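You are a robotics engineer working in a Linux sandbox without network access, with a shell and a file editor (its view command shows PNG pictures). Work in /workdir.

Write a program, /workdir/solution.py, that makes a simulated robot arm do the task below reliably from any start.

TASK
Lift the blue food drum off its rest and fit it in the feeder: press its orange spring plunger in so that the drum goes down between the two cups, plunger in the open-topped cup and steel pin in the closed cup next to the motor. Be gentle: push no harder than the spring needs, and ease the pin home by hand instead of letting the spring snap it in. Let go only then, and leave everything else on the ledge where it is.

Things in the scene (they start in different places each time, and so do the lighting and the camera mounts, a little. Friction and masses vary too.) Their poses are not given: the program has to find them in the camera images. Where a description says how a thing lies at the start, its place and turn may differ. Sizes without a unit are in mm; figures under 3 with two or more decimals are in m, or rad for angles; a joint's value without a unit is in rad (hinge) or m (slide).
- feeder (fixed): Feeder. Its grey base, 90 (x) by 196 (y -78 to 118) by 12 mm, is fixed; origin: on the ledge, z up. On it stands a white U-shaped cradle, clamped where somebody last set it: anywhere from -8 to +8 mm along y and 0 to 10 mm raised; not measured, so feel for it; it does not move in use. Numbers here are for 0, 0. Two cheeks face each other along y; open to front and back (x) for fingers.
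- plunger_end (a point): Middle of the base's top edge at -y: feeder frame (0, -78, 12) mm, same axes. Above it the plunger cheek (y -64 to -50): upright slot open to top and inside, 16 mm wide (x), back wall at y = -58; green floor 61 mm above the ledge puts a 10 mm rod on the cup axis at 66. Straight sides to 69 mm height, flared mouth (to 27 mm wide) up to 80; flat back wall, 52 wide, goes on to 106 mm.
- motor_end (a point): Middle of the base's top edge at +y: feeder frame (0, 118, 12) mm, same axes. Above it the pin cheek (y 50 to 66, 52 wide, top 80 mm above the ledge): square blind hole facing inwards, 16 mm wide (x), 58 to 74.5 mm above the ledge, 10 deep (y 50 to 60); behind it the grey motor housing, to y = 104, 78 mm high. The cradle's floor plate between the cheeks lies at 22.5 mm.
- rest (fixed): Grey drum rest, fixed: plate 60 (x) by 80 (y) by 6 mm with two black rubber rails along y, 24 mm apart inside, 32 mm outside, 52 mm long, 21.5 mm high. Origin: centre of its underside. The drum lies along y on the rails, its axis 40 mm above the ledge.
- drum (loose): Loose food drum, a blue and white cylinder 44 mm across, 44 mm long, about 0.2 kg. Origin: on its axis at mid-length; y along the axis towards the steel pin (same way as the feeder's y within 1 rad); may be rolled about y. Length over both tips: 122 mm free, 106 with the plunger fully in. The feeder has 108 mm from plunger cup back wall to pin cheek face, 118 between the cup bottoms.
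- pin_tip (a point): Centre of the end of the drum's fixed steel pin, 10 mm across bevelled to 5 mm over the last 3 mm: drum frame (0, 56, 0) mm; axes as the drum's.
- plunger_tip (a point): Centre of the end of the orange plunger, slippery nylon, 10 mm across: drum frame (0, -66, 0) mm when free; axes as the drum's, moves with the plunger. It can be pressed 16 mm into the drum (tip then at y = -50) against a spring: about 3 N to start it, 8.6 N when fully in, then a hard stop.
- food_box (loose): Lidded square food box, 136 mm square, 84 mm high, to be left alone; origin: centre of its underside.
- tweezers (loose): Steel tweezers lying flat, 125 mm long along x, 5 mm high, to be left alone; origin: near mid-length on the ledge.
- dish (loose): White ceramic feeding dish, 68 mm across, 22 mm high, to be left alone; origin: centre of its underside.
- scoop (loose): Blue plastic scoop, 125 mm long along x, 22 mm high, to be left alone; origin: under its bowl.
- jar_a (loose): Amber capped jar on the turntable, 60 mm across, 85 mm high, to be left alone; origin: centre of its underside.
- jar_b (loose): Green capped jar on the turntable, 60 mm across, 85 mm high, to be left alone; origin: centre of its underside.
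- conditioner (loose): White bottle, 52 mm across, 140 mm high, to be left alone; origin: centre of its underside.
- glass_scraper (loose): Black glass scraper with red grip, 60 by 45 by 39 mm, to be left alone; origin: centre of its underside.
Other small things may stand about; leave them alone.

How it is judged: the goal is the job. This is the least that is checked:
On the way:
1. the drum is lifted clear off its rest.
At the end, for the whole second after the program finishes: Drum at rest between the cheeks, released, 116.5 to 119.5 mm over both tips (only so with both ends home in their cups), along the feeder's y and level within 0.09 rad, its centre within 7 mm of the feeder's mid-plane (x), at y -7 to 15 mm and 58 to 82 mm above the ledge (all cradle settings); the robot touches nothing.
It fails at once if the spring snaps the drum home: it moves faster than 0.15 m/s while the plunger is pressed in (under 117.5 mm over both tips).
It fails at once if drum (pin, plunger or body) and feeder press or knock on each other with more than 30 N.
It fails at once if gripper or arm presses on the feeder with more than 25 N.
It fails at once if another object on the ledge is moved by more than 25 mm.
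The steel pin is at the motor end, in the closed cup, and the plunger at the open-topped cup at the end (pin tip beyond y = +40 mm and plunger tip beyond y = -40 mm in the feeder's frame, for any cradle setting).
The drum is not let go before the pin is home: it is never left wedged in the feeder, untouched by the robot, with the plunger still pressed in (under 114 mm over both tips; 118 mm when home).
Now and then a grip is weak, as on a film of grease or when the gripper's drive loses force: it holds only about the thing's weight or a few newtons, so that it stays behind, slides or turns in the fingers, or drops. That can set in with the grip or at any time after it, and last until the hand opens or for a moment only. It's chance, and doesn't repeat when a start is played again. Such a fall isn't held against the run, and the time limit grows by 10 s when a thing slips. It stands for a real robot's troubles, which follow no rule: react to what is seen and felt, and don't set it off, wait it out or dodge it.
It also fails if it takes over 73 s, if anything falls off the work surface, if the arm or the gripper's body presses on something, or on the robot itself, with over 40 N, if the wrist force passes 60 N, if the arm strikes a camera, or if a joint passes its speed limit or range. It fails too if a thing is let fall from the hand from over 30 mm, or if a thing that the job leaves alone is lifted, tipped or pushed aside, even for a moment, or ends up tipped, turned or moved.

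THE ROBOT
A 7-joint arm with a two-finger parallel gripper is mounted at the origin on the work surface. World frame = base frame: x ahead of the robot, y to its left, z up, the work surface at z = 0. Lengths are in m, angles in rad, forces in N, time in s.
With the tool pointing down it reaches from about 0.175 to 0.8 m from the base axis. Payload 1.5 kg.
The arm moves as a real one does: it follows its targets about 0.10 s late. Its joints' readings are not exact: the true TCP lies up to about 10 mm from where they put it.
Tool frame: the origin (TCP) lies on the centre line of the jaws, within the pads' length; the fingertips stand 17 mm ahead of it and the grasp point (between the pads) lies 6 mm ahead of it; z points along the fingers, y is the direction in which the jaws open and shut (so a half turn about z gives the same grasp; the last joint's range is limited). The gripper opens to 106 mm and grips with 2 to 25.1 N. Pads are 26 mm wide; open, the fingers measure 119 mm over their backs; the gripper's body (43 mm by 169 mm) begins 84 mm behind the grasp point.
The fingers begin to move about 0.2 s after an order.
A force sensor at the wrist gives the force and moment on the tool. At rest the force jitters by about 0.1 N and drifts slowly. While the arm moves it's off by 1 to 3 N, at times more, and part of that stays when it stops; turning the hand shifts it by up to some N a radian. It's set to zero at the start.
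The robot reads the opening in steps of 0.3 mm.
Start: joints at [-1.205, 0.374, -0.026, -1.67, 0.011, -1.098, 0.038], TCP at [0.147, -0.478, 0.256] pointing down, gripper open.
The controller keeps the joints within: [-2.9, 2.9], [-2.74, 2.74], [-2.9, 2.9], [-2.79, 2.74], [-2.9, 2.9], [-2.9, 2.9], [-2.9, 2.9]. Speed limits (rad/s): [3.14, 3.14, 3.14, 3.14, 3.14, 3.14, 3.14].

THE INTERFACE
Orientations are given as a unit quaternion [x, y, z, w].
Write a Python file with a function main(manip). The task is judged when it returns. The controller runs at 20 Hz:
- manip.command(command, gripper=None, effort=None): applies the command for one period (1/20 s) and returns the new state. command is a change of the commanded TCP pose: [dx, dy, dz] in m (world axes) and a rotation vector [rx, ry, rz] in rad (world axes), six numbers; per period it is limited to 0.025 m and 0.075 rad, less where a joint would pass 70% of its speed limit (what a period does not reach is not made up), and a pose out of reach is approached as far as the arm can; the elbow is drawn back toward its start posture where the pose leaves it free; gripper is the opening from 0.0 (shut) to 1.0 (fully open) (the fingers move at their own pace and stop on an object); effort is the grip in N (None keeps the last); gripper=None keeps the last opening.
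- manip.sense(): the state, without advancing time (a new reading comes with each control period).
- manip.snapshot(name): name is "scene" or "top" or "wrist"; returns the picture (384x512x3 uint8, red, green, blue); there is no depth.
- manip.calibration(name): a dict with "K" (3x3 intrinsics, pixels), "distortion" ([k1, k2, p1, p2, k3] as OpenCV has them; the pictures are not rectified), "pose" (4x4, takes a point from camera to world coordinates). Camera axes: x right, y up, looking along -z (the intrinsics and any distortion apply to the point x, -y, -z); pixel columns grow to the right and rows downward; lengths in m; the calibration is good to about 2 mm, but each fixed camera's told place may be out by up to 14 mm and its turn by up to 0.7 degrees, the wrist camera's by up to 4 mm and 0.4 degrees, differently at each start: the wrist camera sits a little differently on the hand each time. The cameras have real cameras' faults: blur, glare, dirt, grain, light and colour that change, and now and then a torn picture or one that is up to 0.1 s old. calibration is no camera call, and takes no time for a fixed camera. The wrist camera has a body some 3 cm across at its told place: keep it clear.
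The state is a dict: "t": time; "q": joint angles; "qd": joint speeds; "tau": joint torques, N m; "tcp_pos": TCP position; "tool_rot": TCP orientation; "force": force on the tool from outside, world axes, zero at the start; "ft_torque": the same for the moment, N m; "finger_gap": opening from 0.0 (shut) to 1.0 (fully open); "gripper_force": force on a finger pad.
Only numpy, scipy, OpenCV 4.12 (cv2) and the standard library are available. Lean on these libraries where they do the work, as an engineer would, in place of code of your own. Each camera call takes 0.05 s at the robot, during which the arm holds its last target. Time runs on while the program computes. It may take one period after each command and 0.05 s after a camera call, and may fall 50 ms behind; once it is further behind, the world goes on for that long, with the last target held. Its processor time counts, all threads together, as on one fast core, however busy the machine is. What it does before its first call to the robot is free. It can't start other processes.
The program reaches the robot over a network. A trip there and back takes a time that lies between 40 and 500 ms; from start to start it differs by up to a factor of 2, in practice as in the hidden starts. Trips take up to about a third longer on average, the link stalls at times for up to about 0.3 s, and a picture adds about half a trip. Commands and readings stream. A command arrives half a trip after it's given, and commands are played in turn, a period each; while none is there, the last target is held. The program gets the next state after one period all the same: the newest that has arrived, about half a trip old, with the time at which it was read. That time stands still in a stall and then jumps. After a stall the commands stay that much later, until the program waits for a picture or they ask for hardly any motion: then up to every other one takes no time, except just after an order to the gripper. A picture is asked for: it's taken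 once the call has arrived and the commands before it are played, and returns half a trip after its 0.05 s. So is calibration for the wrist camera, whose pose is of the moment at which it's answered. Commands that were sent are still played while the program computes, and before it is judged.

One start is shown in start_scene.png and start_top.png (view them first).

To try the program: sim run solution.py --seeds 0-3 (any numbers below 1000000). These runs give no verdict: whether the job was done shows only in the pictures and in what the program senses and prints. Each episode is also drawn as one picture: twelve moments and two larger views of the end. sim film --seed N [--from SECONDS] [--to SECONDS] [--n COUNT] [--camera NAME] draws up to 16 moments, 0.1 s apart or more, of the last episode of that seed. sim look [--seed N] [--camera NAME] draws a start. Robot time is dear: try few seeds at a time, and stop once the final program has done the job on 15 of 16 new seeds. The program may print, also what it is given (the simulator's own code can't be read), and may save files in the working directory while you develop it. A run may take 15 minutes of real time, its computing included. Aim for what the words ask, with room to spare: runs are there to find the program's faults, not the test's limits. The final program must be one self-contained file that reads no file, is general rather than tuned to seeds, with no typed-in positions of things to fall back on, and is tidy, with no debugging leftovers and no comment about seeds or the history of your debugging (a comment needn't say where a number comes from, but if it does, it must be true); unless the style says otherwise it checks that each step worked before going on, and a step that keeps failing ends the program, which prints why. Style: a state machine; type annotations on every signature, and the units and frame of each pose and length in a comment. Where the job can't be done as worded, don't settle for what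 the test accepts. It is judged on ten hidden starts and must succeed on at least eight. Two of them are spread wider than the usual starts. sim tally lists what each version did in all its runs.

View /workdir/start_scene.png

View /workdir/start_top.png

```bash
cd /workdir; ls -la; sim --help; sim run --help; sim film --help; sim look --help; nproc; python3 --version
```

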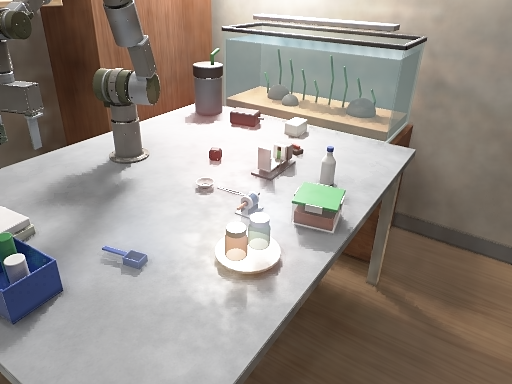

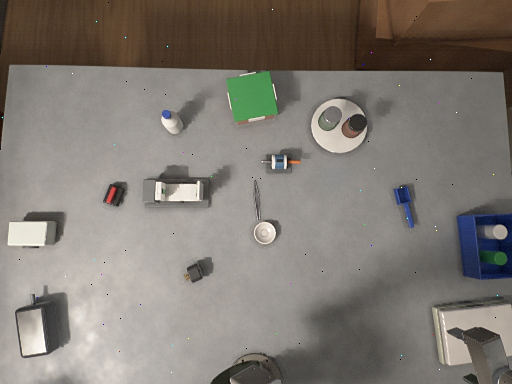

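```text
total 500
drwxr-xr-x  3 agent agent   4096 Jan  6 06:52 .
drwxr-xr-x 23 root  root    4096 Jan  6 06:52 ..
drwxr-xr-x  2 agent agent   4096 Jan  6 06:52 pics
-rw-r--r--  1 agent agent 224766 Jan  1  1970 start_scene.png
-rw-r--r--  1 agent agent 271204 Jan  1  1970 start_top.png
usage: sim [-h] {run,look,film,tally} ...

positional arguments:
  {run,look,film,tally}

options:
  -h, --help            show this help message and exit
usage: sim run [-h] [--seeds SEEDS] [--film] program

positional arguments:
  program

options:
  -h, --help     show this help message and exit
  --seeds SEEDS
  --film
usage: sim film [-h] [--seed SEED] [--from START] [--to STOP] [--n N]
                [--camera CAMERA]

options:
  -h, --help       show this help message and exit
  --seed SEED
  --from START
  --to STOP
  --n N
  --camera CAMERA
usage: sim look [-h] [--seed SEED] [--camera CAMERA]

options:
  -h, --help       show this help message and exit
  --seed SEED
  --camera CAMERA
4
Python 3.13.15
```

```bash
cd /workdir; for s in 1 2 3 4 5 6; do sim look --seed $s --camera top; done; ls pics; cat > probe.py <<'E'
import numpy as np, cv2, pickle
def main(manip):
    s=manip.sense(); print(s)
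    for n in ("scene","top","wrist"):
        c=manip.calibration(n); print(n,c)
        cv2.imwrite(f"p_{n}.png",manip.snapshot(n)[...,::-1])
        print(manip.sense()['t'])
E
sim run probe.py --seeds 0
```

```text
picture: /workdir/pics/look_1.png
picture: /workdir/pics/look_2.png
picture: /workdir/pics/look_3.png
picture: /workdir/pics/look_4.png
picture: /workdir/pics/look_5.png
picture: /workdir/pics/look_6.png
look_1.png
look_2.png
look_3.png
look_4.png
look_5.png
look_6.png
seed 0: ran (1.87 s)
  peaks (forces smoothed over 0.04 s; joint_speed as a share of its limit): {'wrist_N': 0.08, 'joint_speed': 0.0}
  printed:
    {'t': 0.0, 'q': array([-1.20463037,  0.37382286, -0.02523833, -1.6696889 ,  0.01270723,
           -1.09865937,  0.0378067 ]), 'qd': array([-0.00430893, -0.00106146, -0.00362368,  0.00044571, -0.00067354,
            0.0029487 ,  0.00096011]), 'tau': array([-8.56138730e-02, -2.60035888e+01, -1.64134637e+00,  1.05970615e+01,
           -6.44072025e-01,  6.23436049e-02,  9.22752993e-03]), 'tcp_pos': array([ 0.14815811, -0.47744825,  0.25534485]), 'tool_rot': array([ 8.04561715e-01, -5.93868079e-01,  4.05056401e-04, -9.93839873e-04]), 'force': array([0., 0., 0.]), 'ft_torque': array([-0.00264227, -0.00170912, -0.00397439]), 'gripper_force': 0.0, 'finger_gap': 0.9997357992073976}
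    scene {'K': array([[393.712,   0.   , 253.036],
           [  0.   , 393.712, 173.66 ],
           [  0.   ,   0.   ,   1.   ]]), 'distortion': array([0., 0., 0., 0., 0.]), 'pose': array([[ 8.42828181e-01, -2.56021936e-01,  4.73385071e-01,
             1.22350629e+00],
           [ 5.38181656e-01,  3.99183020e-01, -7.42302783e-01,
            -9.89079486e-01],
           [ 1.07851316e-03,  8.80400866e-01,  4.74229008e-01,
             7.01890687e-01],
           [ 0.00000000e+00,  0.00000000e+00,  0.00000000e+00,
             1.00000000e+00]])}
    0.1167
    top {'K': array([[379.12,   0.  , 252.14],
           [  0.  , 379.12, 172.94],
           [  0.  ,   0.  ,   1.  ]]), 'distortion': array([ 0.16, -0.22,  0.  ,  0.  ,  0.  ]), 'pose': array([[-0.01301045,  0.99030261, -0.13831656,  0.44351675],
           [-0.99991459, -0.0127137 ,  0.00302877, -0.00212535],
           [ 0.00124088,  0.13834415,  0.99038344,  1.18897607],
           [ 0.        ,  0.        ,  0.        ,  1.        ]])}
    0.2667
    wrist {'K': array([[485.28,   0.  , 262.46],
           [  0.  , 485.28, 194.38],
           [  0.  ,   0.  ,   1.  ]]), 'distortion': array([0.0331, 0.    , 0.    , 0.    , 0.    ]), 'pose': array([[-0.95578747,  0.28205663,  0.08315274,  0.16991951],
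           [-0.29405132, -0.91479871, -0.27690639, -0.55405747],
           [-0.00203526, -0.28911483,  0.95729226,  0.39102833],
           [ 0.        ,  0.        ,  0.        ,  1.        ]])}
    0.5333
1 run
```

```bash
cd /workdir; python3 -c "
import cv2,numpy as np
ims=[cv2.imread(f'pics/look_{i}.png') for i in range(1,7)]
print(ims[0].shape)
ims=[cv2.resize(i,(768,576)) for i in ims]
cv2.imwrite('m.png',np.vstack([np.hstack(ims[0:2]),np.hstack(ims[2:4]),np.hstack(ims[4:6])]))
"; ls . pics
```

View /workdir/m.png

View /workdir/p_wrist.png

```text
(384, 512, 3)
.:
m.png
p_scene.png
p_top.png
p_wrist.png
pics
probe.py
start_scene.png
start_top.png

pics:
look_1.png
look_2.png
look_3.png
look_4.png
look_5.png
look_6.png
```

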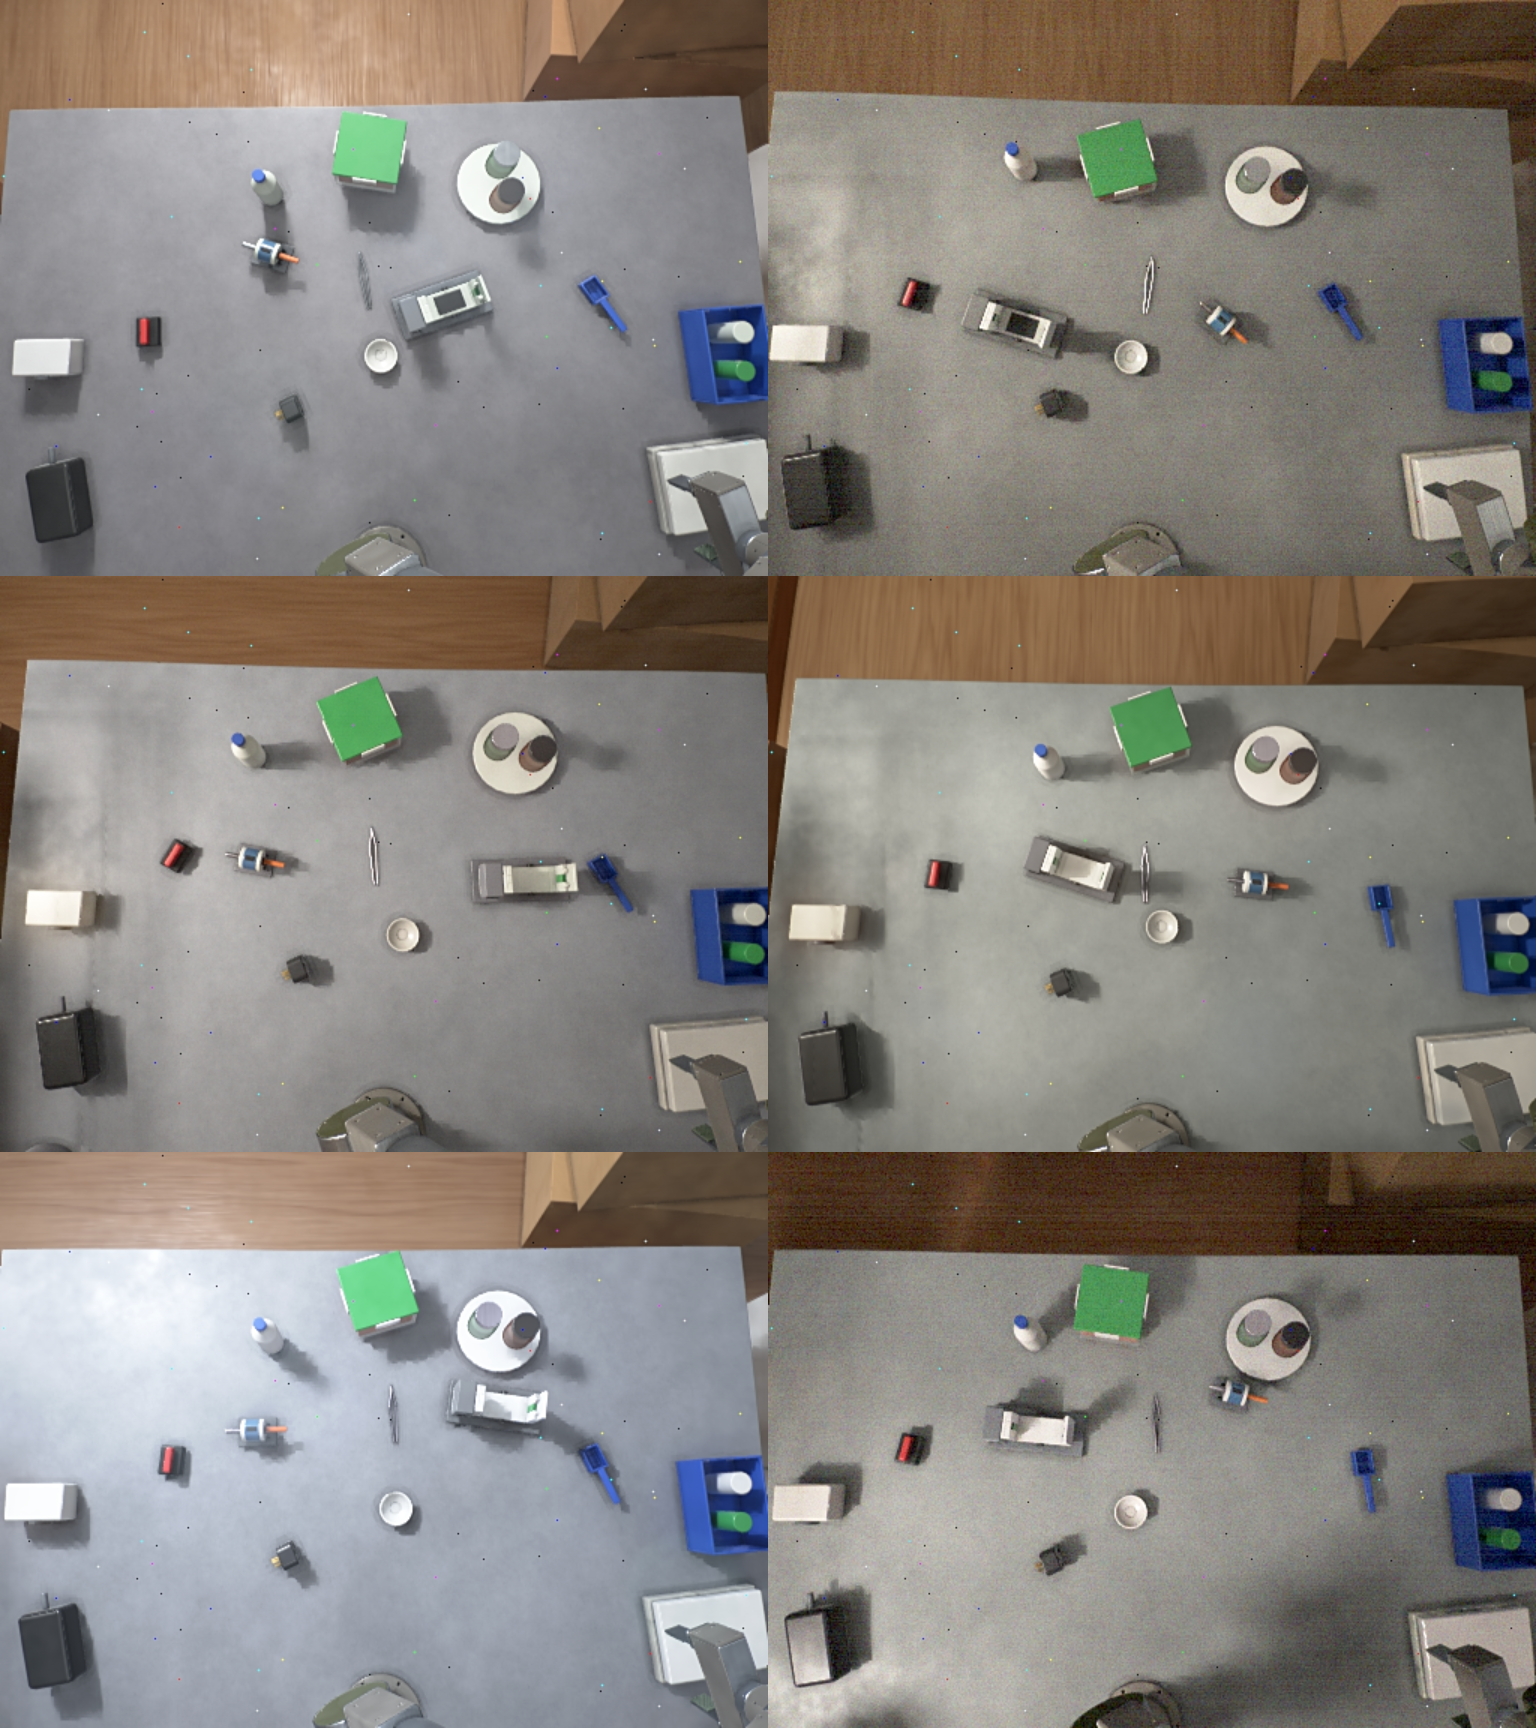

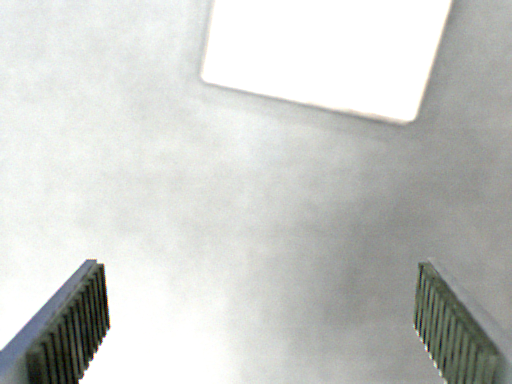

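```bash
cd /workdir; mkdir -p data; cat > probe.py <<'E'
import numpy as np, cv2, pickle, time
from scipy.spatial.transform import Rotation as R
def down(yaw):  # tool x = -drum y, drum yaw
    x=np.array([np.sin(yaw),-np.cos(yaw),0]); z=np.array([0,0,-1.]); return R.from_matrix(np.c_[x,np.cross(z,x),z])
def ray(c,uv,z):
    n=cv2.undistortPoints(np.array([[uv]],float),c['K'],c['distortion'])[0,0]
    d=c['pose'][:3,:3]@[n[0],-n[1],-1]; o=c['pose'][:3,3]; return o+d*(z-o[2])/d[2]
def main(manip):
    s=manip.sense(); P=[s['tcp_pos'].copy(),R.from_quat(s['tool_rot'])]
    out=[]; log=[]
    def snap(n):
        im=manip.snapshot(n); c=manip.calibration(n); s=manip.sense(); out.append((n,im,c,s,P[0].copy())); print(n,s['t'],s['tcp_pos']-P[0],s['force'],s['q'].round(2)); return im,c
    def move(p,r,g=None):
        d=p-P[0]; w=(r*P[1].inv()).as_rotvec()
        n=int(max(np.linalg.norm(d)/0.012,np.linalg.norm(w)/0.035,np.sqrt(np.linalg.norm(d))*40,4))
        u=np.linspace(0,1,n+1); u=np.diff(u*u*(3-2*u))
        for k in u:
            P[0]=P[0]+d*k; s=manip.command(np.r_[d*k,w*k],gripper=g); log.append((P[0].copy(),s))
        P[1]=r
        for k in range(6): s=manip.command(np.zeros(6)); log.append((P[0].copy(),s))
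    im,c=snap('top'); snap('scene'); snap('wrist')
    key=min(range(1,7),key=lambda i:np.abs(cv2.imread(f'pics/look_{i}.png')[...,::-1].astype(int)-im).mean())
    px={1:((300,200),(178,168),.3,-.3),2:((168,215),(302,214),-.3,-.7),3:((356,201),(168,188),0,-.1),4:((207,195),(325,204),-.35,0),5:((338,168),(170,185),-.1,0),6:((182,185),(313,160),-.1,-.3)}[key]
    f=ray(c,px[0],.04); d=ray(c,px[1],.04); print(key,f,d)
    def at(o,yaw,dx,dy,z): return np.array([o[0],o[1],0])+R.from_euler('z',yaw).apply([dx,dy,z])
    for a in [(0,0.03,.2),(0,0.07,.14),(.05,0.04,.15)]:
        move(at(f,px[2],*a),down(px[2])); snap('wrist')
    move(at(f,px[2],0,.03,.2),down(px[2]))
    for a in [(0,0.03,.2),(0,0.03,.11)]:
        move(at(d,px[3],*a),down(px[3])); snap('wrist')
    pickle.dump((out,log),open(f'data/p{key}.pkl','wb'))
    w=[o[1] for o in out if o[0]=='wrist']
    cv2.imwrite(f'data/p{key}.png',np.vstack([np.hstack(w[:3]),np.hstack(w[3:])])[...,::-1])
E
sim run probe.py --seeds 1-3
```

```text
seed 1: ran (10.37 s, 0.17 s of it while the program computed)
  peaks (forces smoothed over 0.04 s; joint_speed as a share of its limit): {'wrist_N': 1.26, 'joint_speed': 0.37}
  printed:
    top 0.1 [8.98219178e-05 2.68887669e-06 1.28710552e-05] [ 0.24241888 -0.00233137  0.05333221] [-1.2   0.37 -0.03 -1.67  0.01 -1.1   0.04]
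    scene 0.2167 [-1.85601101e-05 -3.06010987e-05  3.11576061e-05] [0.01394321 0.05061763 0.10800959] [-1.2   0.37 -0.03 -1.67  0.01 -1.1   0.04]
    wrist 0.4 [ 5.49729480e-06 -3.58295944e-05  4.04478452e-05] [ 0.18360083  0.11458455 -0.05187156] [-1.2   0.37 -0.03 -1.67  0.01 -1.1   0.04]
    1 [ 0.503409  -0.1261467  0.04     ] [0.61042896 0.2478037  0.04      ]
    wrist 3.1167 [-0.00115369 -0.00076143  0.00027272] [0.02301117 0.25951806 0.00827827] [-0.23  0.41  0.11 -1.77 -0.05 -0.96  1.17]
    wrist 4.075 [-0.00154085 -0.00062779  0.00010432] [-0.0135911   0.43670656 -0.36918259] [-0.12  0.48  0.06 -1.88 -0.04 -0.79  1.23]
    wrist 5.0 [-0.00112908 -0.00049531  0.00026288] [-0.01015933 -0.11369531  0.22539428] [-0.14  0.56  0.07 -1.69 -0.05 -0.9   1.22]
    wrist 7.875 [-0.00117786 -0.00045637 -0.0002803 ] [-0.41856444 -0.17614963 -0.02158835] [ 0.42  0.76  0.07 -1.16 -0.05 -1.23  2.36]
    wrist 8.9667 [-0.0007031  -0.00049476  0.00027361] [-0.8896752  -0.17772412  0.14213867] [ 0.42  0.84  0.07 -1.25 -0.06 -1.05  2.37]
seed 2: ran (12.27 s, 0.12 s of it while the program computed)
  peaks (forces smoothed over 0.04 s; joint_speed as a share of its limit): {'wrist_N': 2.11, 'joint_speed': 0.44}
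  printed:
    top 0.2083 [-1.93923749e-05 -3.20125283e-05  3.04607989e-05] [-0.07797749 -0.14772704 -0.06860685] [-1.2   0.37 -0.03 -1.67  0.01 -1.1   0.04]
    scene 0.35 [ 2.46398960e-05 -2.89637291e-05  3.79569292e-05] [ 0.01689855 -0.28272068 -0.11539494] [-1.2   0.37 -0.03 -1.67  0.01 -1.1   0.04]
    wrist 0.5583 [ 2.72554159e-06 -3.89294278e-05  4.18760575e-05] [ 0.10913388 -0.28376302 -0.06271904] [-1.2   0.37 -0.03 -1.67  0.01 -1.1   0.04]
    2 [0.47528397 0.25231738 0.04      ] [ 0.48357867 -0.15818138  0.04      ]
    wrist 4.5917 [-0.00102188 -0.00054081  0.00023478] [-0.11059855 -0.28811309  0.31446466] [ 0.41  0.49  0.24 -1.64 -0.13 -1.03  2.55]
    wrist 5.7333 [-0.00069381 -0.00040933  0.0008674 ] [-0.19935377 -0.48002897  0.21602295] [ 0.49  0.62  0.18 -1.59 -0.13 -0.94  2.59]
    wrist 6.6917 [-1.18219988e-03 -9.44904009e-05  1.42494506e-04] [-0.40949572 -0.41929862 -0.2009215 ] [ 0.42  0.64  0.15 -1.53 -0.11 -0.98  2.47]
    wrist 9.7667 [-8.40912844e-04 -8.97243551e-06  2.42668129e-05] [-0.33939442 -0.42749916  0.19665841] [-0.16  0.49 -0.08 -1.67  0.05 -0.99  2.01]
    wrist 10.875 [-0.00078644 -0.00039628  0.00021635] [-0.4045375  -0.56813759 -0.06700108] [-0.18  0.61 -0.06 -1.76  0.05 -0.78  2.01]
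seed 3: ran (10.55 s)
  peaks (forces smoothed over 0.04 s; joint_speed as a share of its limit): {'wrist_N': 1.19, 'joint_speed': 0.32}
  printed:
    top 0.0917 [7.12556581e-05 2.84556458e-06 6.37383322e-06] [ 0.11640615 -0.27575436  0.01917927] [-1.2   0.37 -0.03 -1.67  0.01 -1.1   0.04]
    scene 0.2083 [-2.10980904e-05 -3.00460066e-05  2.99801584e-05] [-0.25476696 -0.02216328  0.16655737] [-1.2   0.37 -0.03 -1.67  0.01 -1.1   0.04]
    wrist 0.3667 [ 4.30081073e-06 -3.47615348e-05  3.61363239e-05] [-0.07576515  0.0798711   0.00678407] [-1.2   0.37 -0.03 -1.67  0.01 -1.1   0.04]
    3 [ 0.50143302 -0.30492884  0.04      ] [0.52763291 0.27389805 0.04      ]
    wrist 2.5333 [-0.00127262 -0.00081229  0.0003436 ] [-0.22064014 -0.35968617 -0.24186319] [-0.49  0.55  0.05 -1.55 -0.03 -1.05  1.14]
    wrist 3.5167 [-0.00079678 -0.00090302  0.00045105] [-0.14033331 -0.40047898 -0.39069714] [-0.42  0.59  0.03 -1.66 -0.02 -0.89  1.19]
    wrist 4.4417 [-1.20419136e-03  6.89371182e-05 -3.27958608e-04] [-0.25342862 -0.2882728  -0.11861654] [-0.45  0.68  0.06 -1.47 -0.05 -1.    1.2 ]
    wrist 8.1583 [-0.00085151 -0.00078286  0.00024659] [-0.01423885 -0.3301956  -0.65093377] [ 0.49  0.61  0.1  -1.43 -0.07 -1.11  2.28]
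    wrist 9.225 [-0.00077818 -0.00047338  0.00017141] [ 0.02166012 -0.17071245 -0.39241757] [ 0.51  0.72  0.08 -1.51 -0.06 -0.92  2.28]
seed 1 drawn, picture: /workdir/pics/film_4_1.png
seed 2 drawn, picture: /workdir/pics/film_4_2.png
seed 3 drawn, picture: /workdir/pics/film_4_3.png
3 run
```

View /workdir/data/p1.png

View /workdir/data/p2.png

View /workdir/data/p3.png

View /workdir/pics/film_4_1.png

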